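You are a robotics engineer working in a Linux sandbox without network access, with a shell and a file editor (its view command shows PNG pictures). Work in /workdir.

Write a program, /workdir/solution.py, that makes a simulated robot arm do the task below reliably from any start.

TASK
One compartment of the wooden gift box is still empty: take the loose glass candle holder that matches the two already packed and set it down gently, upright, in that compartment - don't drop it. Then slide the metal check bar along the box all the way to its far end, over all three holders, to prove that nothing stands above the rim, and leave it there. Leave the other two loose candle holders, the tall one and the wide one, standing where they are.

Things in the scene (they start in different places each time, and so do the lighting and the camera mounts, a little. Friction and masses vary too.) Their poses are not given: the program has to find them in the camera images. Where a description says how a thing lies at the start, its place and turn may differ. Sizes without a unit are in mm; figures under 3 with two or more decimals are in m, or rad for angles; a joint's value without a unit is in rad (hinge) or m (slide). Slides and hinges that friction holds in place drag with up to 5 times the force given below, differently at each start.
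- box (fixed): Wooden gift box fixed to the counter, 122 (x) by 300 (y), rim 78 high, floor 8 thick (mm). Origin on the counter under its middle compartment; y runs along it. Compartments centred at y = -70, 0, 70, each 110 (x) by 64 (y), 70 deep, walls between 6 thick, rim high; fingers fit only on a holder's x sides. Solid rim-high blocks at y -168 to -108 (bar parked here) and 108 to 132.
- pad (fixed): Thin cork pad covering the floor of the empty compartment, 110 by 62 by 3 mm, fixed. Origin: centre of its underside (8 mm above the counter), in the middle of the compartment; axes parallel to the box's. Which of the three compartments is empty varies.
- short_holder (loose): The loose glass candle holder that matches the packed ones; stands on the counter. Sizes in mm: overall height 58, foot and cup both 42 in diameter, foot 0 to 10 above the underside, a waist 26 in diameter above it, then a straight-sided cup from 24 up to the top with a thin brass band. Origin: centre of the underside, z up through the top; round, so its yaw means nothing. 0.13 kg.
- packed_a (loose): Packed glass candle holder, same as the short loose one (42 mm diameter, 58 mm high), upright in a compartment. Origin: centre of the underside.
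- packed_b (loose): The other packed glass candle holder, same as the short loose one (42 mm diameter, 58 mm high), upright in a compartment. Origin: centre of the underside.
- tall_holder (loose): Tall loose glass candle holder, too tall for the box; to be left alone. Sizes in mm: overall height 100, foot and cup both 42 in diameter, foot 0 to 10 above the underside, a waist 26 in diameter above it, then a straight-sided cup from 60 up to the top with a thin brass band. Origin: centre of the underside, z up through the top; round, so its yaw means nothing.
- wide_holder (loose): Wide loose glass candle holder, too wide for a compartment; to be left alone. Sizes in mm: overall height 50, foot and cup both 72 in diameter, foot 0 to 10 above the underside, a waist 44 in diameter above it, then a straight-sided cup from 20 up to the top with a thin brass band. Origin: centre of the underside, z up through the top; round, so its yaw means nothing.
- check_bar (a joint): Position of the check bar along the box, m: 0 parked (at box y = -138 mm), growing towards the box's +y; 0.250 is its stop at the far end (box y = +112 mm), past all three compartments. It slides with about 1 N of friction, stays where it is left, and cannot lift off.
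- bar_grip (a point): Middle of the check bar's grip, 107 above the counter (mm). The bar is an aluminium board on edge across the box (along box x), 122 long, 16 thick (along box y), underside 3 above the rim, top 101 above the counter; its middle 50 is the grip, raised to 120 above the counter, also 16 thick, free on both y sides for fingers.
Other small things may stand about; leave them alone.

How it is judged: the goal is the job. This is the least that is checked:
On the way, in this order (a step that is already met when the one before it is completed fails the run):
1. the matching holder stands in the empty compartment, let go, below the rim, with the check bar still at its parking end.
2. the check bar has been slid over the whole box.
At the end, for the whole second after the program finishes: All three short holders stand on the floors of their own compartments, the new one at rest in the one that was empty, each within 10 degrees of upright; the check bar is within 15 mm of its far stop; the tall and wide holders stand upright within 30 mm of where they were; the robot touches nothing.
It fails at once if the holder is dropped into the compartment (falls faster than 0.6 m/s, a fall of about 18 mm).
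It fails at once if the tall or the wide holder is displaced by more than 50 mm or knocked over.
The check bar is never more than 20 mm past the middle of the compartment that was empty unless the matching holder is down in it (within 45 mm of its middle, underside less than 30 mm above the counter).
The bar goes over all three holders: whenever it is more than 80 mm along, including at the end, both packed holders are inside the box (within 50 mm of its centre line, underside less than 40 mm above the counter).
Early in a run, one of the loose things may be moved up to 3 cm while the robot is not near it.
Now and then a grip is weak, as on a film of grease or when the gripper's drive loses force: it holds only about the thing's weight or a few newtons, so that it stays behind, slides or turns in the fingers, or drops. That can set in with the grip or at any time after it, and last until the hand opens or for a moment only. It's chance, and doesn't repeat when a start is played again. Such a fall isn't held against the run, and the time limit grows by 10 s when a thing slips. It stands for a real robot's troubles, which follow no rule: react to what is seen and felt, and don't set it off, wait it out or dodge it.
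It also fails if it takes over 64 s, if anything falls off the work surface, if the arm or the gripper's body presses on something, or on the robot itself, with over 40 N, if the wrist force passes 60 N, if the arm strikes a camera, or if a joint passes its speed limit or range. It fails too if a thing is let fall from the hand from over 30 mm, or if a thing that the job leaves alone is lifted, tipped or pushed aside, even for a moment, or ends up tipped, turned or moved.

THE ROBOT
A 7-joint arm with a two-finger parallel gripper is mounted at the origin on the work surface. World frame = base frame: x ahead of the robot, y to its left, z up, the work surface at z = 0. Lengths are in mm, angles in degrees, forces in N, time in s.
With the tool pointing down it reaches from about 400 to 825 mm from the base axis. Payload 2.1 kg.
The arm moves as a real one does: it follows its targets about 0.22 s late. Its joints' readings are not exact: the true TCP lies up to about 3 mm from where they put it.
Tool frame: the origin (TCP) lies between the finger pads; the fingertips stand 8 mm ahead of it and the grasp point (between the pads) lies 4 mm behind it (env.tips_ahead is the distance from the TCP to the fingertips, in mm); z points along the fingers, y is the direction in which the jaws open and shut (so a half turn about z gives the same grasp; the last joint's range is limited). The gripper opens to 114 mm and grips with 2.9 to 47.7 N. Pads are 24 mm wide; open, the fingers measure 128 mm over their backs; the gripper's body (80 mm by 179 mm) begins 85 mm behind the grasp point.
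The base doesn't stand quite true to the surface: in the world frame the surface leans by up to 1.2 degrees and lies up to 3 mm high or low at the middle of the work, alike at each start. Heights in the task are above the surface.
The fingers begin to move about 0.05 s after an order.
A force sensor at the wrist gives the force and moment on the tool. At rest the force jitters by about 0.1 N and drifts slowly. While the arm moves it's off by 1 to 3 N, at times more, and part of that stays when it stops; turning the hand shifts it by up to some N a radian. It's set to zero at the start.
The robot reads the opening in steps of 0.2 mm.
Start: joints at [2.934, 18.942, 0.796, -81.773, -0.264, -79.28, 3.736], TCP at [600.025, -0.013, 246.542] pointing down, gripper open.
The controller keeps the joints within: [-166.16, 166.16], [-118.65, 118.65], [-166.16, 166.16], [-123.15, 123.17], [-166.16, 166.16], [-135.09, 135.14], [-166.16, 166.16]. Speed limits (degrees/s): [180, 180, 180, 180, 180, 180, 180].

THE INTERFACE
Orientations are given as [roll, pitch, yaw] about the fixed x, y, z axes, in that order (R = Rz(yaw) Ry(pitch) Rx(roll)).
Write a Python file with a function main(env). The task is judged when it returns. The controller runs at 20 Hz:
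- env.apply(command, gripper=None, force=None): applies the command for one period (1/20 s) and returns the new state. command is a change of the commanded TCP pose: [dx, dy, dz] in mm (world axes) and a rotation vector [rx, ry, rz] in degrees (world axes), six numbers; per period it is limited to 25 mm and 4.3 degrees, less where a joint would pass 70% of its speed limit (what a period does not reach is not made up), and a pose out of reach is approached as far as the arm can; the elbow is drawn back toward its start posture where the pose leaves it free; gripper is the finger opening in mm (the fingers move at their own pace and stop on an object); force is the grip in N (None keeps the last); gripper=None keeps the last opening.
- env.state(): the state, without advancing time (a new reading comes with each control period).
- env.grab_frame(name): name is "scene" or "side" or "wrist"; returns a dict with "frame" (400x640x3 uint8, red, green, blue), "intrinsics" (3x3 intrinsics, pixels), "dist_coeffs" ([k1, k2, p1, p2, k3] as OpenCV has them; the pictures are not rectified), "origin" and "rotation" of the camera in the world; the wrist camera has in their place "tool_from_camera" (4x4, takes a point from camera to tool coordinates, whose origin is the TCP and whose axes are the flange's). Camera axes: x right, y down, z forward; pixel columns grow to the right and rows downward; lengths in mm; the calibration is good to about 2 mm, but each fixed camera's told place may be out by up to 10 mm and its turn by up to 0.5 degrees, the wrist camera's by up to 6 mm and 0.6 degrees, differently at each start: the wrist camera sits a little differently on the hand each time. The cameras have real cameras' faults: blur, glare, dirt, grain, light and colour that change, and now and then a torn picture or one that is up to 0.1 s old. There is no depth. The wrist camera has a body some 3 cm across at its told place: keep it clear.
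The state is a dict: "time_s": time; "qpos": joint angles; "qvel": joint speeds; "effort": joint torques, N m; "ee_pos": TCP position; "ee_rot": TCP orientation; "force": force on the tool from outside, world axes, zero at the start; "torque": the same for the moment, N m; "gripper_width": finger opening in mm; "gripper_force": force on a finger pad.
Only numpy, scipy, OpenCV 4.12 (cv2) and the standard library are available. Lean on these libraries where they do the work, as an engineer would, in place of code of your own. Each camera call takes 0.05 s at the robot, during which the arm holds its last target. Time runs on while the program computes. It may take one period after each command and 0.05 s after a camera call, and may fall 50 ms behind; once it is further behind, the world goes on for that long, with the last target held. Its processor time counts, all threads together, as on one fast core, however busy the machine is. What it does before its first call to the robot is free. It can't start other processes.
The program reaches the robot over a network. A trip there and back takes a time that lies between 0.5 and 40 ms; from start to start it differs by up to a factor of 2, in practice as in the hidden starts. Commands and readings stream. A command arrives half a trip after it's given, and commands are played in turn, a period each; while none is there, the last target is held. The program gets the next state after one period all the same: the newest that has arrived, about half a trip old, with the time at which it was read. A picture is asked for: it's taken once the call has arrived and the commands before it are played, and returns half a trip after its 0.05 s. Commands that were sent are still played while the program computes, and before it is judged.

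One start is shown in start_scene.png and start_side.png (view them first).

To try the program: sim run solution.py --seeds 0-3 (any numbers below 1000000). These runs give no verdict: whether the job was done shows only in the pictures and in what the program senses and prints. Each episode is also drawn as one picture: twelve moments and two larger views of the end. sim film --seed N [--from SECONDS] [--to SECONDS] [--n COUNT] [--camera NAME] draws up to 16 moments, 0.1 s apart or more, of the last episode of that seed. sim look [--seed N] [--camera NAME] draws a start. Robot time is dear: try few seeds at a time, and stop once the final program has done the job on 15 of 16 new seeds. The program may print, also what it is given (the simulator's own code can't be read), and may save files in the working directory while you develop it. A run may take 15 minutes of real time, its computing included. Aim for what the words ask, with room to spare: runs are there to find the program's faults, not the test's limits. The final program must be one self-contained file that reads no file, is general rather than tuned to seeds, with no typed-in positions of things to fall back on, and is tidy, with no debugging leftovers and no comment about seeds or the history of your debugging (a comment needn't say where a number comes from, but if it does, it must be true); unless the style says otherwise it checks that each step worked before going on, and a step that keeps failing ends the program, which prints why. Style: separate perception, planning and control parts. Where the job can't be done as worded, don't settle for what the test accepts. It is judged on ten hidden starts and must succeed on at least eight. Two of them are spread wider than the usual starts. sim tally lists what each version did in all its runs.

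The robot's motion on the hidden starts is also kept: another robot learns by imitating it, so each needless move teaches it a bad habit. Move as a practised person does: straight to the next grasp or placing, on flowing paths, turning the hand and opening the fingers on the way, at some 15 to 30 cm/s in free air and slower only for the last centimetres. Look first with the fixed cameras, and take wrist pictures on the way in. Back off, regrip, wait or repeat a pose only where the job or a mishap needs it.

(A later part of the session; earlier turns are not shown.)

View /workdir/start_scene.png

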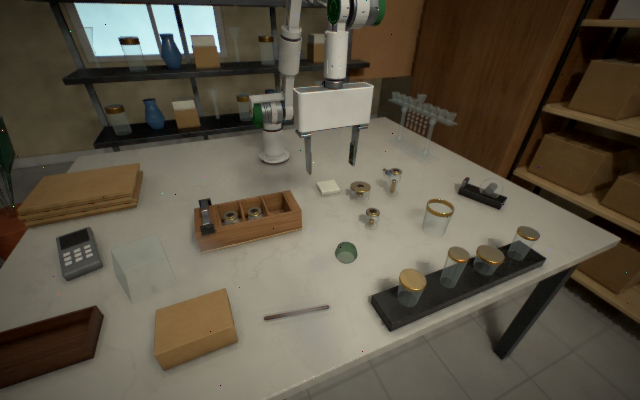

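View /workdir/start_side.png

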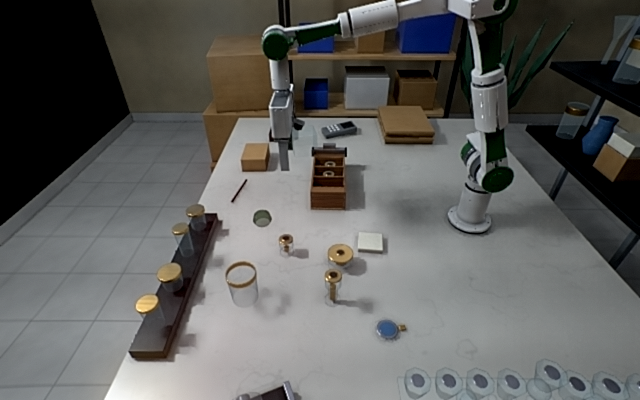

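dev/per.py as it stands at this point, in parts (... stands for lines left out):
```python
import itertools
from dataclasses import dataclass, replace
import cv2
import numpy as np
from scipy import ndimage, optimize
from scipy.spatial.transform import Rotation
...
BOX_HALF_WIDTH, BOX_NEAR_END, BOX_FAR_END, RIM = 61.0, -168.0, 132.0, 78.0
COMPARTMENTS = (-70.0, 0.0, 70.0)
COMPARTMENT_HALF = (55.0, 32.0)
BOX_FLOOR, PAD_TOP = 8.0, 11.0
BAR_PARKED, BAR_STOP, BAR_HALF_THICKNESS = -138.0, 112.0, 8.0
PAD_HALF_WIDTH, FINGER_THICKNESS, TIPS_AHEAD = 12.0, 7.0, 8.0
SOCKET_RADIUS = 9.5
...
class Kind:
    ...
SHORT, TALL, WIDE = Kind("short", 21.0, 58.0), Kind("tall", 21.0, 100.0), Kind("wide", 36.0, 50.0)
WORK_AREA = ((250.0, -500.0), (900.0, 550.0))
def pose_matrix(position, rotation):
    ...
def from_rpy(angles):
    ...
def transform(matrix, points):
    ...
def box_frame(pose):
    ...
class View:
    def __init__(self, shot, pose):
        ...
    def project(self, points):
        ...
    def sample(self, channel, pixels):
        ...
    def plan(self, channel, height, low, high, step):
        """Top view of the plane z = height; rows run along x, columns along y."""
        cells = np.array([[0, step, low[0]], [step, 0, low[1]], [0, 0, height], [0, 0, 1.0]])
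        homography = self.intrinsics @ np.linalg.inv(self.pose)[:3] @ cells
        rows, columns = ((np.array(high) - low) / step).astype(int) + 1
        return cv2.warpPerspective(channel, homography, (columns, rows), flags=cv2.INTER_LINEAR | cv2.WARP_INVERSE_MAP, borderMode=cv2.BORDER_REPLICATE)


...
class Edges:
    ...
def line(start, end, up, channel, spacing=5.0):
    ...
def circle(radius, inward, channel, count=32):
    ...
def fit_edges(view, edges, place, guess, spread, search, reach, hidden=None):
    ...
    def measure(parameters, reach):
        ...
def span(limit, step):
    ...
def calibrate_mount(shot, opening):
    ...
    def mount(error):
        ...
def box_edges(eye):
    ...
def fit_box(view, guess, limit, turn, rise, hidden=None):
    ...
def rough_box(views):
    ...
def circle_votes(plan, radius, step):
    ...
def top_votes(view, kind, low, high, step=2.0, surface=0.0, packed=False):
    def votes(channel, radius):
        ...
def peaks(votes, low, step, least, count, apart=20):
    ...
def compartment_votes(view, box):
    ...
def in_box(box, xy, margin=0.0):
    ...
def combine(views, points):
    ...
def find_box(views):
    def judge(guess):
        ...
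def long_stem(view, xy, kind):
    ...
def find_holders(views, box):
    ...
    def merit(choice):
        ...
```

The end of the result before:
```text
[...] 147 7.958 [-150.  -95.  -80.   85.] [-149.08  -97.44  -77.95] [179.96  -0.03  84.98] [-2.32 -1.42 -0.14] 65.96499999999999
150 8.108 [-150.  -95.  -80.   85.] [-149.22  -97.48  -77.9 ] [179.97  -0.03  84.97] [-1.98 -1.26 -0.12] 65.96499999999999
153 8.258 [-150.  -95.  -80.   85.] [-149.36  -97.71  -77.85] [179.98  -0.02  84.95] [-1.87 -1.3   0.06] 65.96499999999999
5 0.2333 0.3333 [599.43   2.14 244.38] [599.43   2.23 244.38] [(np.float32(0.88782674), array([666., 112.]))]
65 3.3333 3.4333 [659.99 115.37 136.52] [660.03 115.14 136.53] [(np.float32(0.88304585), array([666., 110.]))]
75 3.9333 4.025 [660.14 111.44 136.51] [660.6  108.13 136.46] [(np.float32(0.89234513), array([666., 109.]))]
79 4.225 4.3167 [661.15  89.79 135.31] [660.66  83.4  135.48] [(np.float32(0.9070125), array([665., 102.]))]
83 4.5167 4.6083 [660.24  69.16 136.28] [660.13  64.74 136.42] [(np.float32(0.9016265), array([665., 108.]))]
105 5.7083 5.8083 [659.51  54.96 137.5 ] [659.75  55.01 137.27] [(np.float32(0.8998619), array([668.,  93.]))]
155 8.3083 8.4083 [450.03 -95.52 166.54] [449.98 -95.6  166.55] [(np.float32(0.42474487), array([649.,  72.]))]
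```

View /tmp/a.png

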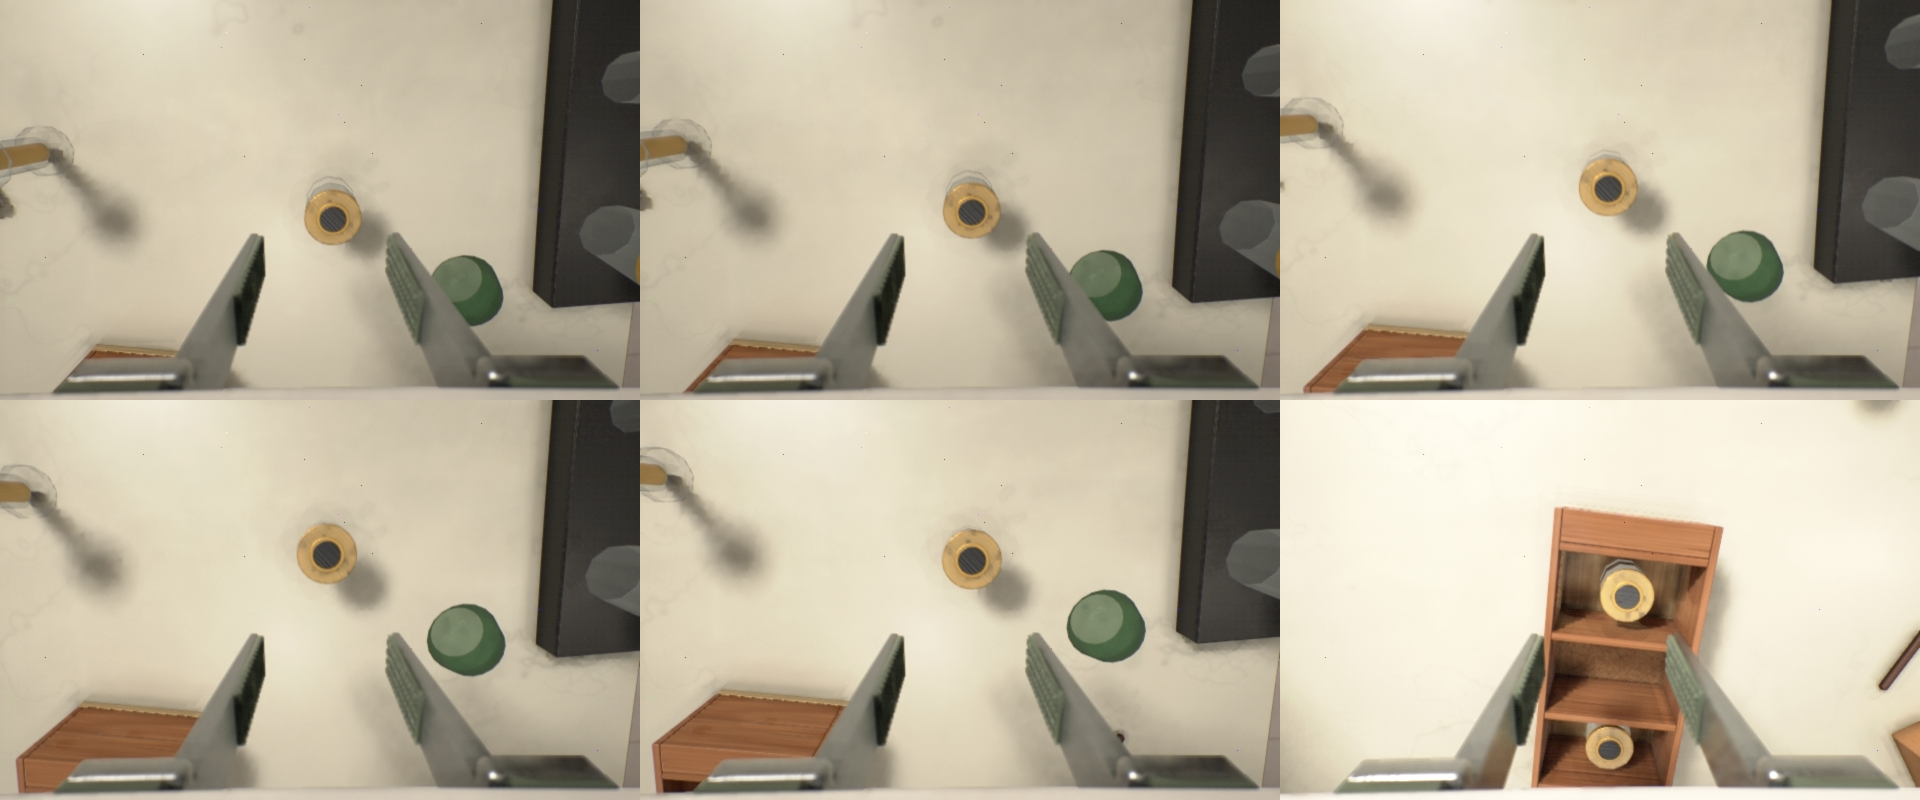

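```bash
cd /workdir; cat > solution.py <<'E'
"""Pack the matching candle holder into the gift box, then slide the check bar over all three.

Lengths are in mm, angles in degrees, forces in N and times in s.
The parts are: geometry, perception, planning, control, and the job that ties them together.
"""
import itertools
from dataclasses import dataclass

import cv2
import numpy as np
from scipy import ndimage
from scipy.spatial.transform import Rotation

cv2.setNumThreads(1)

# ======================================================================================
# Geometry
# ======================================================================================

BOX_HALF_WIDTH, BOX_NEAR_END, BOX_FAR_END, RIM = 61.0, -168.0, 132.0, 78.0
COMPARTMENTS = (-70.0, 0.0, 70.0)
COMPARTMENT_HALF = (55.0, 32.0)
BOX_FLOOR, PAD_TOP = 8.0, 11.0
BAR_PARKED, BAR_STOP, BAR_HALF_THICKNESS, BAR_TOP = -138.0, 112.0, 8.0, 120.0
SOCKET_RADIUS = 9.8  # the dark candle socket in the middle of a holder's brass top

PAD_HALF_WIDTH, TIPS_AHEAD = 12.0, 8.0
FINGER_BACK = (6.9, 10.7)  # from the pad's face to the finger's back, at its tip and at its root
HAND_EDGE = (27.2, -112.6)  # tool x and z of the edge of the hand that the wrist camera looks past
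START_TCP = np.array([600.025, -0.013, 246.542])
WORK_AREA = np.array([[250.0, -500.0], [900.0, 600.0]])


@dataclass(frozen=True)
class Kind:
    radius: float
    height: float


SHORT, TALL, WIDE = Kind(21.0, 58.0), Kind(21.0, 100.0), Kind(36.0, 50.0)


class JobFailed(Exception):
    """A step keeps failing; the message says why."""


def from_rpy(angles):
    return Rotation.from_euler("xyz", angles, degrees=True)


def pose_matrix(position, rotation=Rotation.identity()):
    matrix = np.eye(4)
    matrix[:3, :3], matrix[:3, 3] = rotation.as_matrix(), position
    return matrix


def transform(matrix, points):
    return np.asarray(points, float) @ matrix[:3, :3].T + matrix[:3, 3]


def box_frame(box):
    """The frame of a box given as (x, y, z, yaw)."""
    return pose_matrix(box[:3], from_rpy([0, 0, box[3]]))


def to_box(box, points):
    return transform(np.linalg.inv(box_frame(box)), points)


def box_distance(box, xy):
    """How far outside the box's footprint a place is; negative inside it."""
    x, y, _ = to_box(box, [*xy[:2], 0])
    return max(abs(x) - BOX_HALF_WIDTH, y - BOX_FAR_END, BOX_NEAR_END - y)


def wrap(angle, period=360.0):
    return (angle + period / 2) % period - period / 2


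def span(limit, step):
    return step * np.arange(-(limit // step), limit // step + 1)


# ======================================================================================
# Perception: pictures and the fitting of edge models to them
# ======================================================================================

class View:
    """An undistorted picture, as log-brightness channels, and the pose of its camera."""

    def __init__(self, shot, pose):
        self.pose, self.intrinsics = pose, np.asarray(shot["intrinsics"], float)
        self.projection = self.intrinsics @ np.linalg.inv(pose)[:3]
        maps = cv2.initUndistortRectifyMap(self.intrinsics, np.asarray(shot["dist_coeffs"], float), None,
                                           self.intrinsics, shot["frame"].shape[1::-1], cv2.CV_16SC2)
        image = cv2.remap(shot["frame"], *maps, cv2.INTER_LINEAR, borderMode=cv2.BORDER_REPLICATE)
        levels = np.log(cv2.GaussianBlur(image.astype(np.float32), (0, 0), 0.7) + 8.0)
        self.red, self.green, self.blue = cv2.split(levels)
        self.warmth = self.red - self.blue

    @classmethod
    def fixed(cls, shot):
        return cls(shot, pose_matrix(shot["origin"], from_rpy(shot["rotation"])))

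    def project(self, points):
        rays = transform(self.projection, points)
        return rays[..., :2] / np.maximum(rays[..., 2:], 1.0)

    @staticmethod
    def sample(channel, pixels):
        """Values at an (n, m, 2) array of pixels; NaN outside the picture."""
        return cv2.remap(channel, pixels.astype(np.float32), None, cv2.INTER_LINEAR, borderValue=np.nan)

    def plan(self, channel, height, low, high, step):
        """Top view of the plane z = height; rows run along x, columns along y."""
        cells = np.array([[0, step, low[0]], [step, 0, low[1]], [0, 0, height], [0, 0, 1.0]])
        rows, columns = np.rint((high - low) / step).astype(int) + 1
        return cv2.warpPerspective(channel, self.projection @ cells, (columns, rows),
                                   flags=cv2.INTER_LINEAR | cv2.WARP_INVERSE_MAP, borderMode=cv2.BORDER_REPLICATE)


@dataclass
class Edge:
    """Points on a model's edge, with directions along it and to the side where the channel is higher."""
    points: np.ndarray
    along: np.ndarray
    rising: np.ndarray
    channel: str


@dataclass
class Fit:
    value: np.ndarray
    support: float  # share of the visible edge points that were found where the model puts them
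    error: np.ndarray


def line(start, end, rising, channel, spacing=5.0):
    direction = np.subtract(end, start, dtype=float)
    length = np.linalg.norm(direction)
    count = int(length / spacing)
    return Edge(np.linspace(start, end, count), np.tile(direction / length, (count, 1)),
                np.tile(rising, (count, 1)), channel)


def circle(radius, sign, channel):
    """A level circle across which the channel rises outwards (sign 1) or inwards (sign -1)."""
    angles = np.linspace(0, 2 * np.pi, 40, endpoint=False)
    radial = np.stack([np.cos(angles), np.sin(angles), np.zeros_like(angles)], 1)
    return Edge(radius * radial, np.cross([0, 0, 1], radial), sign * radial, channel)


def fit_edges(view, edges, place, guess, spread, search, hidden=None):
    """Fit the parameters of place(parameters), a model's frame, so that its edges lie on the picture's.

    The offsets from the guess listed in search, one list a parameter, are voted on; the winner is refined by
    robust least squares with spread as the prior. Pixels set in hidden are left out.
    """
    points, along, rising = (np.vstack([getattr(e, part) for e in edges]) for part in ("points", "along", "rising"))
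    channels = np.concatenate([[e.channel] * len(e.points) for e in edges])
    guess, spread, rows = np.array(guess, float), np.array(spread, float), np.arange(len(points))

    def linearise(parameters):
        frame = place(parameters)
        pixels = view.project(transform(frame, points))
        tangent = view.project(transform(frame, points + along)) - pixels
        normal = tangent[:, ::-1] * [1, -1] / (np.linalg.norm(tangent, axis=1, keepdims=True) + 1e-9)
        normal *= np.sign(np.sum(normal * (view.project(transform(frame, points + rising)) - pixels), 1))[:, None]
        moved = [view.project(transform(place(parameters + d), points)) for d in 0.1 * np.eye(len(guess))]
        return pixels, normal, np.sum(normal * (moved - pixels), 2).T / 0.1

    def contrast(pixels, normal, reach):
        probes = pixels[:, None] + np.arange(-reach - 1, reach + 2)[:, None] * normal[:, None]
        profile = np.empty(probes.shape[:2], np.float32)
        for name in set(channels):
            profile[channels == name] = view.sample(getattr(view, name), probes[channels == name])
        if hidden is not None:
            profile[view.sample(hidden, probes) > 0] = np.nan
        rise = profile[:, 2:] - profile[:, :-2]
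        return np.nan_to_num(rise), np.isfinite(rise[:, reach])

    pixels, normal, slopes = linearise(guess)
    offsets = np.array(list(itertools.product(*search)), float)
    shifts = np.rint(offsets @ slopes.T).astype(int)
    reach = min(np.abs(shifts).max() + 2, 80)
    rise, _ = contrast(pixels, normal, reach)
    votes = ndimage.maximum_filter1d(rise / (np.abs(rise) + 0.15), 3, axis=1)
    votes[:, [0, -1]] = 0
    estimate = guess + offsets[np.argmax(votes[rows, np.clip(shifts + reach, 0, 2 * reach)].sum(1))]

    for reach in (4, 3, 2):
        pixels, normal, slopes = linearise(estimate)
        rise, seen = contrast(pixels, normal, reach)
        peak = np.argmax(rise[:, 1:-1], 1) + 1
        before, top, after = (rise[rows, peak + k] for k in (-1, 0, 1))
        found = seen & (top > 0.04) & (top >= before) & (top >= after)
        shift = found * (peak - reach + 0.5 * (after - before) / np.maximum(2 * top - before - after, 1e-6))
        weight = found * np.sqrt(np.abs(top) / (np.abs(top) + 0.15))
        change = np.zeros(len(guess))
        for _ in range(4):
            robust = weight / np.hypot(1, (shift - slopes @ change) / 0.8)
            system = np.vstack([slopes * robust[:, None], np.diag(2 / spread)])
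            change = np.linalg.lstsq(system, np.r_[shift * robust, 2 * (guess - estimate) / spread], rcond=None)[0]
        estimate = estimate + change
    good = found & (np.abs(shift - slopes @ change) < 1.2)
    information = slopes[good].T @ slopes[good] / 4 + np.diag(spread ** -2.0)
    return Fit(estimate, good.sum() / max(seen.sum(), len(points) / 4), np.sqrt(np.diag(np.linalg.inv(information))))


def peaks(votes, low, step, least, apart=20.0):
    """Local maxima of a top view as (vote, place), best first."""
    cells = np.argwhere((votes == cv2.dilate(votes, np.ones([int(apart / step) | 1] * 2))) & (votes > least))
    return sorted(((float(votes[tuple(cell)]), low + step * cell) for cell in cells), key=lambda p: -p[0])


def combine(views, places):
    """Where sightings of one thing meet; each is surer across its line of sight than along it."""
    sights = [place[:2] - view.pose[:2, 3] for view, place in zip(views, places)]
    weights = [np.eye(2) - 0.8 * np.outer(sight, sight) / (sight @ sight) for sight in sights]
    return np.linalg.solve(sum(weights), sum(weight @ place[:2] for weight, place in zip(weights, places)))


# ======================================================================================
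# Perception: the hand
# ======================================================================================

def calibrate_mount(shot, opening):
    """The wrist camera's pose on the tool, corrected by where it sees the open fingers and the hand."""
    told = np.asarray(shot["tool_from_camera"], float)
    face, half = opening / 2 + 1.0, PAD_HALF_WIDTH
    tip, root = opening / 2 + np.array(FINGER_BACK)
    edges = [line([HAND_EDGE[0], -25, HAND_EDGE[1]], [HAND_EDGE[0], 25, HAND_EDGE[1]], [1, 0, 0], "red", 2.5)]
    for side in (-1, 1):
        edges += [line([-8, side * face, TIPS_AHEAD], [8, side * face, TIPS_AHEAD], [0, -side, 0], "red", 1.5),
                  line([0.4 - half, side * face, 4], [0.4 - half, side * face, -42], [-1, 0, 0], "red", 2.5),
                  line([half, side * tip, 2], [half, side * root, -75], [1, 0, 0], "red", 2.5)]

    def mount(error):
        turn = Rotation.from_rotvec(error[3:], degrees=True) * Rotation.from_matrix(told[:3, :3])
        return pose_matrix(told[:3, 3] + error[:3], turn)

    fit = fit_edges(View(shot, np.eye(4)), edges, lambda error: np.linalg.inv(mount(error)), np.zeros(6),
                    [4, 4, 4, 0.3, 0.3, 0.3], [span(6.4, 0.8)] * 3 + [[0]] * 3)
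    return mount(fit.value) if fit.support > 0.4 else told


def hand_mask(view, tool, opening, holding=False):
    """The pixels of a wrist picture that the hand, and the holder in it, cover."""
    inner, outer = opening / 2 - 2, opening / 2 + FINGER_BACK[1] + 2
    parts = [itertools.product((-14, 14), (side * inner, side * outer), (-95, TIPS_AHEAD + 2)) for side in (-1, 1)]
    parts += [itertools.product((-14, 15), (side * inner, side * (outer + 35)), (-112, -82)) for side in (-1, 1)]
    parts.append(itertools.product((0, HAND_EDGE[0] + 2), (-90, 90), (HAND_EDGE[1], HAND_EDGE[1] - 10)))
    if holding:
        parts.append(np.vstack([circle(SHORT.radius + 4, 1, "").points + [0, 0, z] for z in (-22, 42)]))
    mask = np.zeros_like(view.red)
    for part in parts:
        outline = cv2.convexHull(view.project(transform(tool, list(part))).astype(np.int32))
        cv2.fillConvexPoly(mask, outline, 1.0)
    return mask


# ======================================================================================
# Perception: the box
# ======================================================================================

def box_edges(eye):
    """The box's outline and the rim edges that hide its inside, seen from eye (in box coordinates)."""
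    w, near, far, (hx, hy) = BOX_HALF_WIDTH, BOX_NEAR_END, BOX_FAR_END, COMPARTMENT_HALF
    z = 0.0 if eye[1] > far else RIM
    edges = [line([-w, far, z], [w, far, z], [0, -1, 0], "warmth", 3)]
    if eye[1] < near or abs(eye[0]) > max(abs(eye[1]), 3 * w):  # from elsewhere the bar hides this end
        z = 0.0 if eye[1] < near else RIM
        edges.append(line([-w, near, z], [w, near, z], [0, 1, 0], "warmth", 3))
    for side in (-1, 1):
        z = 0.0 if side * eye[0] > w else RIM
        edges.append(line([side * w, near + 50, z], [side * w, far, z], [-side, 0, 0], "warmth"))
        for y in COMPARTMENTS:
            if side * (eye[1] - y) > hy - 15:
                edges.append(line([-hx, y + side * hy, RIM], [hx, y + side * hy, RIM], [0, side, 0], "red", 4))
            if side * eye[0] > hx - 15:
                edges.append(line([side * hx, y - hy, RIM], [side * hx, y + hy, RIM], [side, 0, 0], "red"))
    return edges


def fit_box(view, guess, shift, turn, rise, hidden=None):
    """Refine a box pose that may be out by shift sideways, turn in yaw and rise in height."""
    search = [span(shift, shift / 10)] * 2 + [span(rise, 5.0), span(turn, turn / 3)]
    edges = box_edges(to_box(guess, view.pose[:3, 3]))
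    return fit_edges(view, edges, box_frame, guess, [shift, shift, rise, turn], search, hidden)


def box_guesses(views):
    """Rough poses for box-sized things that look wooden from all the views."""
    (low, high), step = WORK_AREA, 4.0
    slices = []
    for view in views:
        counter = np.median(view.plan(view.warmth, 0, low, high, step))
        wood = np.clip((view.warmth - counter - 0.12) / 0.2, 0, 1)
        slices += [view.plan(wood, z, low, high, step) for z in (15, 60)]
    footprint = np.pad(np.min(slices, axis=0) + np.mean(slices, axis=0), 50)
    x, y = np.meshgrid(*[span(50 * step, step)] * 2, indexing="ij")
    half_length, middle = (BOX_FAR_END - BOX_NEAR_END) / 2, (BOX_FAR_END + BOX_NEAR_END) / 2
    yaws, matches = np.arange(-90, 90, 4.0), []
    for c, s in zip(np.cos(np.radians(yaws)), np.sin(np.radians(yaws))):
        outside = np.maximum(np.abs(c * x + s * y) - BOX_HALF_WIDTH, np.abs(c * y - s * x) - half_length)
        inner, border = outside < 0, (outside >= 0) & (outside < 30)
        template = (inner / inner.sum() - 0.7 * border / border.sum()).astype(np.float32)
        matches.append(cv2.matchTemplate(footprint, template, cv2.TM_CCORR))
    guesses = []
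    for _, centre in peaks(np.max(matches, axis=0), low, step, 0.25, apart=120)[:3]:
        cell = tuple(np.rint((centre - low) / step).astype(int))
        yaw = yaws[np.argmax([match[cell] for match in matches])]
        frame = box_frame([*centre, 0, yaw])
        guesses += [np.r_[transform(frame, [0, shift - middle, 0]), yaw] for shift in (-36, 0, 36)]
    return guesses


def compartment_votes(view, box):
    """For each compartment, how clearly a holder's top shows in it."""
    centres = transform(box_frame(box), [[0, y, 0] for y in COMPARTMENTS])[:, :2]
    height = box[2] + BOX_FLOOR + SHORT.height
    return np.array([top_votes(view, SHORT, height, centre - 52, centre + 52, packed=True)[14:-14, 14:-14].max()
                     for centre in centres])


def find_box(views):
    """The box's pose and the box y of its empty compartment, from the fixed views; None if not found."""
    def judge(guess):
        fits = [fit_box(view, guess, 24, 4, 1) for view in views]
        poses = np.array([fit.value for fit in fits])
        votes = np.mean([compartment_votes(view, pose) for view, pose in zip(views, poses)], axis=0)
        disagreement = np.linalg.norm(np.ptp(poses[:, :2], axis=0)) / 400
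        merit = np.mean([fit.support for fit in fits]) + np.median(votes) - votes.min() - disagreement
        return merit, np.r_[combine(views, poses), 0, poses[:, 3].mean()], votes

    judged = [judge(guess) for guess in box_guesses(views)]
    if not judged:
        return None
    merit, box, votes = max(judged, key=lambda j: j[0])
    reverse = judge(np.r_[box[:3], wrap(box[3] + 180)])
    if reverse[0] > merit + 0.12:
        merit, box, votes = reverse
    if merit < 0.6 or np.median(votes) - votes.min() < 0.15:
        return None
    return box, COMPARTMENTS[np.argmin(votes)]


# ======================================================================================
# Perception: the holders
# ======================================================================================

def circle_votes(plan, radius, step):
    """For each cell of a top view, how well it rises outwards all round a circle there, from -1 to 1."""
    x, y = np.meshgrid(*[span(radius + 3 * step, step)] * 2, indexing="ij")
    distance = np.hypot(x, y) + 1e-6
    band = np.exp(-0.5 * ((distance - radius) / step) ** 2)
    band /= band.sum() * distance
    gx, gy = (cv2.Sobel(plan, cv2.CV_32F, *order) / (8 * step) for order in ((0, 1), (1, 0)))
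    strength = np.hypot(gx, gy) + 0.008
    return cv2.filter2D(gx / strength, -1, band * x) + cv2.filter2D(gy / strength, -1, band * y)


def top_votes(view, kind, height, low, high, packed=False, step=2.0):
    """A top view of how much each place looks like the middle of a brass disc with a dark socket."""
    def votes(channel, radius):
        return circle_votes(view.plan(channel, height, low, high, step), radius, step)

    inner = votes(view.green, SOCKET_RADIUS)
    if packed:
        outer = -votes(view.green, kind.radius)
    else:
        outer = np.maximum(votes(view.blue, kind.radius), -votes(view.warmth, kind.radius))
    return (inner + outer + np.minimum(inner, outer)) / 3


def long_stem(view, xy, kind):
    """How clearly, from 0 to 1, a brass stem runs on well below a top, as only the tall holder's does."""
    sight = xy - view.pose[:2, 3]
    across = np.array([-sight[1], sight[0], 0]) / np.linalg.norm(sight)
    axis = np.array([[*xy, kind.height - depth] for depth in range(58, 86, 3)])
    blue = view.sample(view.blue, view.project(axis[:, None] + span(14, 2.0)[:, None] * across))
    profile = np.nan_to_num(np.median(blue, axis=0))
    return np.clip((min(profile[:3].max(), profile[-3:].max()) - profile[5:-5].min()) / 0.25, 0, 1)


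@dataclass
class Candidate:
    merit: float
    place: np.ndarray
    pixels: np.ndarray  # a row for each fixed view; NaN where that view has not seen it


def holder_candidates(views, box, kind):
    """Places for a kind of holder, best first. Both views agree on a place only at the right height."""
    low, high = WORK_AREA
    stem_weight = {SHORT: -0.15, TALL: 0.15, WIDE: 0.0}[kind]
    sightings = []
    for view in views:
        tops = peaks(top_votes(view, kind, kind.height, low, high), low, 2.0, 0.2)[:60]
        tops = [top for top in tops if box_distance(box, top[1]) > -20][:10]
        sightings.append([Candidate(vote - 0.25 + stem_weight * (long_stem(view, xy, kind) - 0.4), xy,
                                    view.project([*xy, kind.height])) for vote, xy in tops])
    candidates = [Candidate(a.merit + b.merit - (np.linalg.norm(a.place - b.place) / 60) ** 2,
                            combine(views, (a.place, b.place)), np.array([a.pixels, b.pixels]))
                  for a, b in itertools.product(*sightings) if np.linalg.norm(a.place - b.place) < 45]
    unseen = np.full(2, np.nan)
    candidates += [Candidate(a.merit - 0.1, a.place, np.array([a.pixels, unseen])) for a in sightings[0][:3]]
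    candidates += [Candidate(b.merit - 0.1, b.place, np.array([unseen, b.pixels])) for b in sightings[1][:3]]
    return sorted((c for c in candidates if c.merit > 0.1 and box_distance(box, c.place) > 0), key=lambda c: -c.merit)


def find_holders(views, box, ruled_out=()):
    """The places of the loose holders by kind, chosen together so that no two claim the same top."""
    options = {kind: holder_candidates(views, box, kind) for kind in (SHORT, TALL, WIDE)}
    options[SHORT] = [c for c in options[SHORT] if all(np.linalg.norm(c.place - xy) > 35 for xy in ruled_out)]

    def merit(choice):
        chosen = [c for c in choice if c is not None]
        shared = sum(np.sum(np.linalg.norm(a.pixels - b.pixels, axis=1) < 4)
                     for a, b in itertools.combinations(chosen, 2))
        return sum(c.merit for c in chosen) - 0.4 * shared

    best = max(itertools.product(*[listed[:6] + [None] for listed in options.values()]), key=merit)
    return {kind: c.place for kind, c in zip(options, best) if c is not None}


def fit_top(view, kind, expected, reach, rise=5.0, packed=False, hidden=None):
    """The middle of a holder's top in a wrist picture, up to reach beside and about rise off the expected place.

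    The top's apparent size gives its height, so the top of another kind of holder is turned down. None if not seen.
    """
    low, margin = expected[:2] - reach - 40, 20
    votes = top_votes(view, kind, expected[2], low, expected[:2] + reach + 40, packed)
    outline = circle(kind.radius, -1, "green") if packed else circle(kind.radius, 1, "blue")
    edges = [circle(SOCKET_RADIUS, 1, "green"), outline]
    for _, xy in peaks(votes[margin:-margin, margin:-margin], low + 2 * margin, 2.0, 0.25)[:3]:
        start = np.r_[xy, expected[2]]
        sight = (start - view.pose[:3, 3]) / (start[2] - view.pose[2, 3])

        def centre(offset):
            return start + np.r_[offset[:2], 0] + offset[2] * sight

        fit = fit_edges(view, edges, lambda offset: pose_matrix(centre(offset)), np.zeros(3), [5, 5, 40],
                        [span(2, 1.0)] * 2 + [span(45, 5.0)], hidden)
        if fit.support > 0.55 and abs(fit.value[2]) < rise + 14:
            trust = rise ** 2 / (rise ** 2 + 5.0 ** 2)
            return centre(fit.value * [1, 1, trust])
    return None


# ======================================================================================
# Planning
# ======================================================================================

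GRIP_HEIGHT = 38.0  # of the TCP above the holder's underside: the pads lie on the cup
LOOK_HEIGHT = 128.0  # of the TCP: the fingertips clear everything that stands on the counter
CARRY_HEIGHT = 158.0  # of the TCP: so does the holder in the hand
PUSH_HEIGHT = 104.0  # of the TCP: the fingertips are between the rim and the top of the bar's board
GRIP_OPENING, RELEASE_OPENING, PUSH_OPENING = 66.0, 60.0, 14.0
GRIP_FORCE = 25.0
TRAVEL_SPEED, TURN_SPEED = 180.0, 48.0  # means over a stroke


def pointing_down(yaw):
    return from_rpy([180, 0, yaw])


def packing_yaw(box):
    """The hand's yaw with the jaws across the box, within the last joint's range."""
    yaw = wrap(box[3] + 90)
    return yaw if abs(yaw) < 135 else wrap(yaw + 180)


def finger_clearance(xy, yaw, box, others):
    """The least gap between the open fingers round xy and the box or the other holders."""
    backs = [[x, side * (GRIP_OPENING / 2 + FINGER_BACK[1]), 0] for x in span(PAD_HALF_WIDTH, 6.0) for side in (-1, 1)]
    backs = transform(pose_matrix([*xy, 0], pointing_down(yaw)), backs)[:, :2]
    gaps = [np.linalg.norm(backs - place, axis=1).min() - kind.radius for kind, place in others.items()]
    return min(gaps + [box_distance(box, back) for back in backs])


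def grasp_yaw(xy, box, others, preferred, room):
    """The yaw nearest the preferred one that leaves the fingers this much room, or else the most."""
    yaws = [yaw for yaw in preferred + span(90, 10.0) if abs(yaw) < 135]
    return max(yaws, key=lambda yaw: min(finger_clearance(xy, yaw, box, others), room) - 0.03 * abs(yaw - preferred))


def travel_time(distance, turn=0.0):
    return max(0.35 + 0.8 * distance / TRAVEL_SPEED, distance / TRAVEL_SPEED * 0.9, abs(turn) / TURN_SPEED)


def pushing_point(box, bar_y):
    """Where the TCP is when the sides of the fingers touch the back of the bar at box y = bar_y."""
    return transform(box_frame(box), [0, bar_y - BAR_HALF_THICKNESS - PAD_HALF_WIDTH, PUSH_HEIGHT])


# ======================================================================================
# Control
# ======================================================================================

PERIOD, LAG = 0.05, 0.22


@dataclass
class Stroke:
    """A smooth change of the commanded pose. Strokes that overlap in time add up to one flowing path."""
    change: np.ndarray
    ticks: int
    tick: int  # negative until the stroke begins

    def share(self, tick):
        phase = np.clip(tick / self.ticks, 0, 1)
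        jerkless, cosine = phase ** 3 * (10 - 15 * phase + 6 * phase ** 2), (1 - np.cos(np.pi * phase)) / 2
        return (jerkless + cosine) / 2

    def advance(self):
        self.tick += 1
        return self.change * (self.share(self.tick) - self.share(self.tick - 1))

    @property
    def rest(self):
        return self.change * (1 - self.share(self.tick))


class Arm:
    """Plays strokes to the robot and keeps track of the commanded pose."""

    def __init__(self, env):
        self.env, self.state = env, env.state()
        at_start = np.linalg.norm(self.position - START_TCP) < 6
        self.commanded = START_TCP.copy() if at_start else self.position
        self.attitude = pointing_down(0) if at_start else from_rpy(self.state["ee_rot"])
        self.strokes, self.opening, self.forces = [], None, [np.zeros(3)]

    @property
    def position(self):
        return np.array(self.state["ee_pos"], float)

    @property
    def tool(self):
        return pose_matrix(self.position, from_rpy(self.state["ee_rot"]))

    @property
    def width(self):
        return self.state["gripper_width"]

    @property
    def goal(self):
        return self.commanded + sum((stroke.rest[:3] for stroke in self.strokes), np.zeros(3))

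    def force(self, ticks=2):
        return np.mean(self.forces[-ticks:], axis=0)

    def _add(self, change, duration, delay):
        self.strokes.append(Stroke(change, max(round(duration / PERIOD), 1), -round(delay / PERIOD)))

    def move_to(self, point, duration, delay=0.0):
        self._add(np.r_[point - self.goal, np.zeros(3)], duration, delay)

    def move_over(self, xy, duration, delay=0.0):
        self.move_to(np.r_[xy[:2], self.goal[2]], duration, delay)

    def move_height(self, z, duration, delay=0.0):
        self.move_to(np.r_[self.goal[:2], z], duration, delay)

    def turn_needed(self, attitude):
        """The rotation vector from the attitude that the strokes end in to the given one."""
        pending = sum((stroke.rest[3:] for stroke in self.strokes), np.zeros(3))
        return (attitude * (Rotation.from_rotvec(pending, degrees=True) * self.attitude).inv()).as_rotvec(degrees=True)

    def turn_to(self, attitude, duration, delay=0.0):
        self._add(np.r_[np.zeros(3), self.turn_needed(attitude)], duration, delay)

    def step(self, extra=(0, 0, 0)):
        command = sum((stroke.advance() for stroke in self.strokes), np.r_[extra, np.zeros(3)])
        self.strokes = [stroke for stroke in self.strokes if stroke.tick < stroke.ticks]
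        self.commanded = self.commanded + command[:3]
        self.attitude = Rotation.from_rotvec(command[3:], degrees=True) * self.attitude
        self.state = self.env.apply(command, gripper=self.opening, force=GRIP_FORCE)
        self.forces.append(np.array(self.state["force"], float))

    def run(self, duration=None, until=None):
        """Play for a time, or to the strokes' end. Returns True as soon as until() holds."""
        ticks = round(duration / PERIOD) if duration is not None else max(
            [stroke.ticks - stroke.tick for stroke in self.strokes], default=0)
        for _ in range(ticks):
            self.step()
            if until is not None and until():
                return True
        return False

    def arrive(self, until=None):
        """Play the strokes out and let the arm catch up. Returns True as soon as until() holds."""
        return self.run(until=until) or self.run(LAG + PERIOD, until)

    def creep(self, direction, speed, distance, until):
        """Add a slow, steady advance to the strokes. Returns True as soon as until() holds."""
        for _ in range(int(distance / (speed * PERIOD))):
            self.step(np.multiply(direction, speed * PERIOD))
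            if until():
                return True
        return False

    def halt(self):
        """Drop the strokes and take the command back to where the arm is, so that it stops pressing."""
        self.strokes = []
        self.move_to(self.position, max(2 * PERIOD, np.linalg.norm(self.position - self.commanded) / 250))

    def brake(self):
        """Drop the strokes and come smoothly to rest along the present course."""
        velocity = sum((stroke.advance()[:3] for stroke in self.strokes), np.zeros(3))
        self.strokes = []
        for share in np.linspace(0.8, 0.2, 4):
            self.step(share * velocity)


class Cameras:
    """Takes pictures and gives them their poses in the world."""

    def __init__(self, env):
        self.env, self.mount = env, None

    def fixed(self):
        return [View.fixed(self.env.grab_frame(name)) for name in ("scene", "side")]

    def wrist(self, holding=False):
        """A wrist view, the tool's pose when it was taken, and the mask of what the hand hides."""
        before = self.env.state()
        shot = self.env.grab_frame("wrist")
        after = self.env.state()
        tool = pose_matrix(np.mean([before["ee_pos"], after["ee_pos"]], axis=0),
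                           from_rpy([before["ee_rot"], after["ee_rot"]]).mean())
        if self.mount is None:
            self.mount = calibrate_mount(shot, after["gripper_width"])
        view = View(shot, tool @ self.mount)
        return view, tool, hand_mask(view, tool, after["gripper_width"], holding)


# ======================================================================================
# The job
# ======================================================================================

class Job:
    def __init__(self, env):
        self.arm, self.cameras = Arm(env), Cameras(env)
        self.box = self.empty = None
        self.holder, self.others, self.ruled_out = None, {}, []

    def report(self, message):
        print(f"{self.arm.state['time_s']:5.1f} s  {message}")

    def slot(self):
        """Where the holder's underside belongs."""
        return transform(box_frame(self.box), [0, self.empty, PAD_TOP])

    def holding(self):
        return abs(self.arm.width - 2 * SHORT.radius) < 5

    def refine_box(self, view, hidden, shift, turn):
        fit = fit_box(view, self.box, shift, turn, 5, hidden)
        print('   box',fit, fit.value-self.box)
        good = fit.support > 0.5 and fit.error[:2].max() < 1.5
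        if good:
            self.box = fit.value
        return good

    def locate_holders(self, views):
        self.others = find_holders(views, self.box, self.ruled_out)
        self.holder = self.others.pop(SHORT, None)

    def survey(self):
        for _ in range(4):
            views = self.cameras.fixed()
            found = find_box(views)
            if found is not None:
                self.box, self.empty = found
                self.locate_holders(views)
                if self.holder is not None:
                    view, _, hidden = self.cameras.wrist()
                    self.refine_box(view, hidden, 20, 3)
                    self.report(f"box at {self.box.round(1)}, empty at y = {self.empty:.0f}, holder at {self.holder.round()}")
                    return
        raise JobFailed("the fixed cameras do not show " + ("the short holder" if found else "a box with one empty compartment"))

    def sight_holder(self, reach):
        view, _, hidden = self.cameras.wrist()
        top = fit_top(view, SHORT, np.r_[self.holder, SHORT.height], reach, hidden=hidden)
        print('   top',top,self.arm.position, self.arm.state['time_s'])
        if top is not None:
            self.holder = top[:2]
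        return top, view, hidden

    def pick(self):
        arm = self.arm
        yaw = grasp_yaw(self.holder, self.box, self.others, packing_yaw(self.box), 25)
        duration = travel_time(np.linalg.norm(np.r_[self.holder, LOOK_HEIGHT] - arm.goal), np.linalg.norm(arm.turn_needed(pointing_down(yaw))))
        arm.opening = GRIP_OPENING
        arm.move_over(self.holder, duration)
        arm.turn_to(pointing_down(yaw), duration)
        arm.move_height(LOOK_HEIGHT, duration + 0.2, 0.2)
        arm.run(duration + 0.15)
        top, view, hidden = self.sight_holder(50)
        if top is None:
            return False
        for kind, place in self.others.items():
            if np.linalg.norm(place - self.holder) < 150:
                seen = fit_top(view, kind, np.r_[place, kind.height], 40, hidden=hidden)
                print('   other',kind,place,seen)
                if seen is not None:
                    self.others[kind] = seen[:2]
        better = grasp_yaw(self.holder, self.box, self.others, yaw, 12)
        offset = np.linalg.norm(self.holder - arm.goal[:2])
        adjust = max(0.35 + offset / 100, abs(better - yaw) / TURN_SPEED)
        arm.move_over(self.holder, adjust)
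        arm.turn_to(pointing_down(better), adjust)
        wait = max(adjust - 0.5, 0)
        arm.move_height(top[2] + 18, 0.65, wait)
        arm.run(wait + 0.5)
        top, _, _ = self.sight_holder(30)
        if top is None:
            return False
        offset = np.linalg.norm(self.holder - arm.goal[:2])
        adjust = 0.3 + offset / 80
        arm.move_over(self.holder, adjust)
        arm.move_height(top[2] - SHORT.height + GRIP_HEIGHT, 0.6, adjust if offset > 6 else 0)
        rest = arm.force(4)
        if arm.arrive(lambda: arm.force()[2] - rest[2] > 7):
            arm.halt()
            return False
        arm.opening = 0
        arm.run(1.0, lambda: arm.state["gripper_force"] > 0.6 * GRIP_FORCE)
        self.report(f"gripped {arm.width} {arm.state['gripper_force']}")
        return self.holding()

    def carry(self):
        arm = self.arm
        attitude = pointing_down(packing_yaw(self.box))
        duration = travel_time(np.linalg.norm((self.slot() - arm.goal)[:2]), np.linalg.norm(arm.turn_needed(attitude)))
        arm.move_height(CARRY_HEIGHT, 0.95)
        arm.move_over(self.slot(), duration, 0.55)
        arm.turn_to(attitude, duration, 0.55)
        arm.move_height(self.box[2] + RIM + 24 + GRIP_HEIGHT, 0.7, 0.55 + duration - 0.35)
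        if arm.run(0.55 + duration + 0.15, lambda: not self.holding()):
            arm.brake()
            return False
        return True

    def place(self):
        arm = self.arm
        view, tool, hidden = self.cameras.wrist(holding=True)
        self.refine_box(view, hidden, 14, 2)
        expected = transform(tool, [0, 0, GRIP_HEIGHT - SHORT.height])
        top = fit_top(view, SHORT, expected, 16, 15, packed=True)
        print('   inhand', None if top is None else top-expected, tool[:3,3])
        hang = (expected if top is None else top) - [0, 0, SHORT.height] - tool[:3, 3]
        target = self.slot() - hang
        offset = np.linalg.norm((target - arm.goal)[:2])
        adjust = 0.3 + offset / 80
        arm.move_over(target, adjust)
        arm.turn_to(pointing_down(packing_yaw(self.box)), adjust)
        arm.move_height(target[2] + 12, 0.9, adjust - 0.2 if offset > 6 else 0)
        rest = arm.force(4)
        def touched():
            return arm.force(1)[2] - rest[2] > 4
        arm.run(0.7 + (adjust - 0.2 if offset > 6 else 0), touched) or arm.creep([0, 0, -1], 25, 30, touched)
        self.report(f"down {arm.position - target} {arm.force(1)-rest}")
        arm.halt()
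        arm.run(0.1)
        arm.opening = RELEASE_OPENING
        arm.run(0.6, lambda: arm.width > 2 * SHORT.radius + 8)
        arm.move_height(self.box[2] + BAR_TOP + TIPS_AHEAD + 18, 0.8)
        arm.run(0.6)
        view, tool, hidden = self.cameras.wrist()
        top = fit_top(view, SHORT, self.slot() + [0, 0, SHORT.height], 30, 10, packed=True, hidden=hidden)
        print('   placed', None if top is None else to_box(self.box, top) - [0, self.empty, 0])
        return top is not None

    def slide_bar(self):
        arm = self.arm
        along = box_frame(self.box)[:3, 1]
        start, end = pushing_point(self.box, BAR_PARKED - 14), pushing_point(self.box, BAR_STOP)
        duration = travel_time(np.linalg.norm((start - arm.goal)[:2]))
        arm.opening = PUSH_OPENING
        arm.move_over(start, duration)
        arm.move_height(start[2], 0.55, duration - 0.15)
        arm.run(duration + 0.3)
        rest = arm.force(4)
        def resistance():
            return -(arm.force(1) - rest) @ along
        arm.move_to(end - 12 * along, 1.9)
        arm.run(1.6, lambda: resistance() > 15)
        drag = -(arm.force(8) - rest) @ along
        stopped = arm.creep(along, 25, 34, lambda: resistance() > drag + 5)
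        self.report(f"bar {stopped} {(arm.position - end) @ along} {drag} {resistance()}")
        arm.halt()
        arm.move_to(arm.goal - 15 * along, 0.45)
        arm.move_height(CARRY_HEIGHT, 0.7, 0.15)
        arm.arrive()

    def run(self):
        self.survey()
        if self.pick() and self.carry() and self.place():
            self.slide_bar()


def main(env):
    try:
        Job(env).run()
    except JobFailed as failure:
        print(f"Stopped: {failure}")
E
cat > dev/run.py <<'E'
import pickle, numpy as np, time, traceback
class Rec:
    def __init__(s,e): s.e=e;s.L=[];s.F=[];s.tips_ahead=e.tips_ahead
    def state(s): return s.e.state()
    def apply(s,c,gripper=None,force=None):
        st=s.e.apply(c,gripper=gripper,force=force);s.L.append((np.array(c),gripper,st));return st
    def grab_frame(s,n):
        b=s.e.state();f=s.e.grab_frame(n);s.F.append((n,b,f,s.e.state()));return f
G={'__name__':'sol'}
import sys,types
m=types.ModuleType('sol');sys.modules['sol']=m
exec(compile(open('/workdir/solution.py').read(),'solution.py','exec'),m.__dict__)
def main(env):
    np.set_printoptions(precision=2,suppress=True,linewidth=200)
    r=Rec(env)
    try: m.main(r)
    finally:
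        k=int(abs(r.F[0][2]['origin'][0])*1000);print('log',k)
        pickle.dump((r.L,r.F),open(f'/workdir/data/log_{k}.pkl','wb'))
E
cat > dev/go.sh <<'E'
cd /workdir; sim run ${2:-dev/run.py} --seeds $1 > /tmp/o.txt; grep -v '^ *log \|drawn' /tmp/o.txt
python - <<'P'
import re,os
for b in re.split(r'\n(?=seed \d+: )','\n'+open('/tmp/o.txt').read()):
    s=re.match(r'seed (\d+)',b);k=re.search(r'log (\d+)',b)
    if s and k: os.rename(f'data/log_{k[1]}.pkl',f'data/r{s[1]}.pkl')
P
E
bash dev/go.sh 0-1; ls pics
```

```text
seed 0: ran (15.93 s, 0.76 s of it while the program computed)
  peaks (forces smoothed over 0.04 s; joint_speed as a share of its limit): {'wrist_N': 21.01, 'joint_speed': 0.37}
  printed:
       box Fit(value=array([ 452.18, -157.86,   -3.93,  -12.21]), support=np.float64(0.8620689655172413), error=array([0.74, 0.36, 1.24, 0.21])) [ 3.62 -0.51 -3.93 -0.6 ]
      0.0 s  box at [ 452.2 -157.9   -3.9  -12.2], empty at y = 0, holder at [660. 115.]
       top [665.29 110.29  58.24] [660.86 113.82 151.38] 2.7583
       top [665.49 110.72  58.37] [664.07 111.52 110.  ] 3.35
      4.6 s  gripped 41.583 25.00057429075241
       box Fit(value=array([ 453.01, -160.17,   -3.2 ,  -11.93]), support=np.float64(1.0), error=array([0.23, 0.16, 0.52, 0.16])) [ 0.82 -2.31  0.73  0.27]
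       inhand [-0.94  0.85  1.24] [ 453.87 -155.72  150.14]
      8.5 s  down [ 0.09 -0.05  6.76] [0.51 0.19 4.64]
       placed [ 2.48 -1.29 85.06]
     13.5 s  bar True 2.9125546050573656 1.9965058174984067 7.339182673628525
seed 1: ran (7.47 s, 0.73 s of it while the program computed)
  peaks (forces smoothed over 0.04 s; joint_speed as a share of its limit): {'wrist_N': 1.42, 'joint_speed': 0.24}
  printed:
       box Fit(value=array([ 600.97, -159.41,   -1.69,   11.7 ]), support=np.float64(0.943089430894309), error=array([0.25, 0.29, 0.78, 0.15])) [ 3.34  0.4  -1.69 -0.31]
      0.0 s  box at [ 601.  -159.4   -1.7   11.7], empty at y = 70, holder at [549. 420.]
       top [546.85 421.43  58.87] [547.64 417.08 138.4 ] 3.4333
       top [546.96 421.1   57.82] [549.66 420.79 111.14] 4.0333
      5.3 s  gripped 41.583 25.000276565551758
2 run
film_27_0.png
film_29_0.png
film_29_1.png
```

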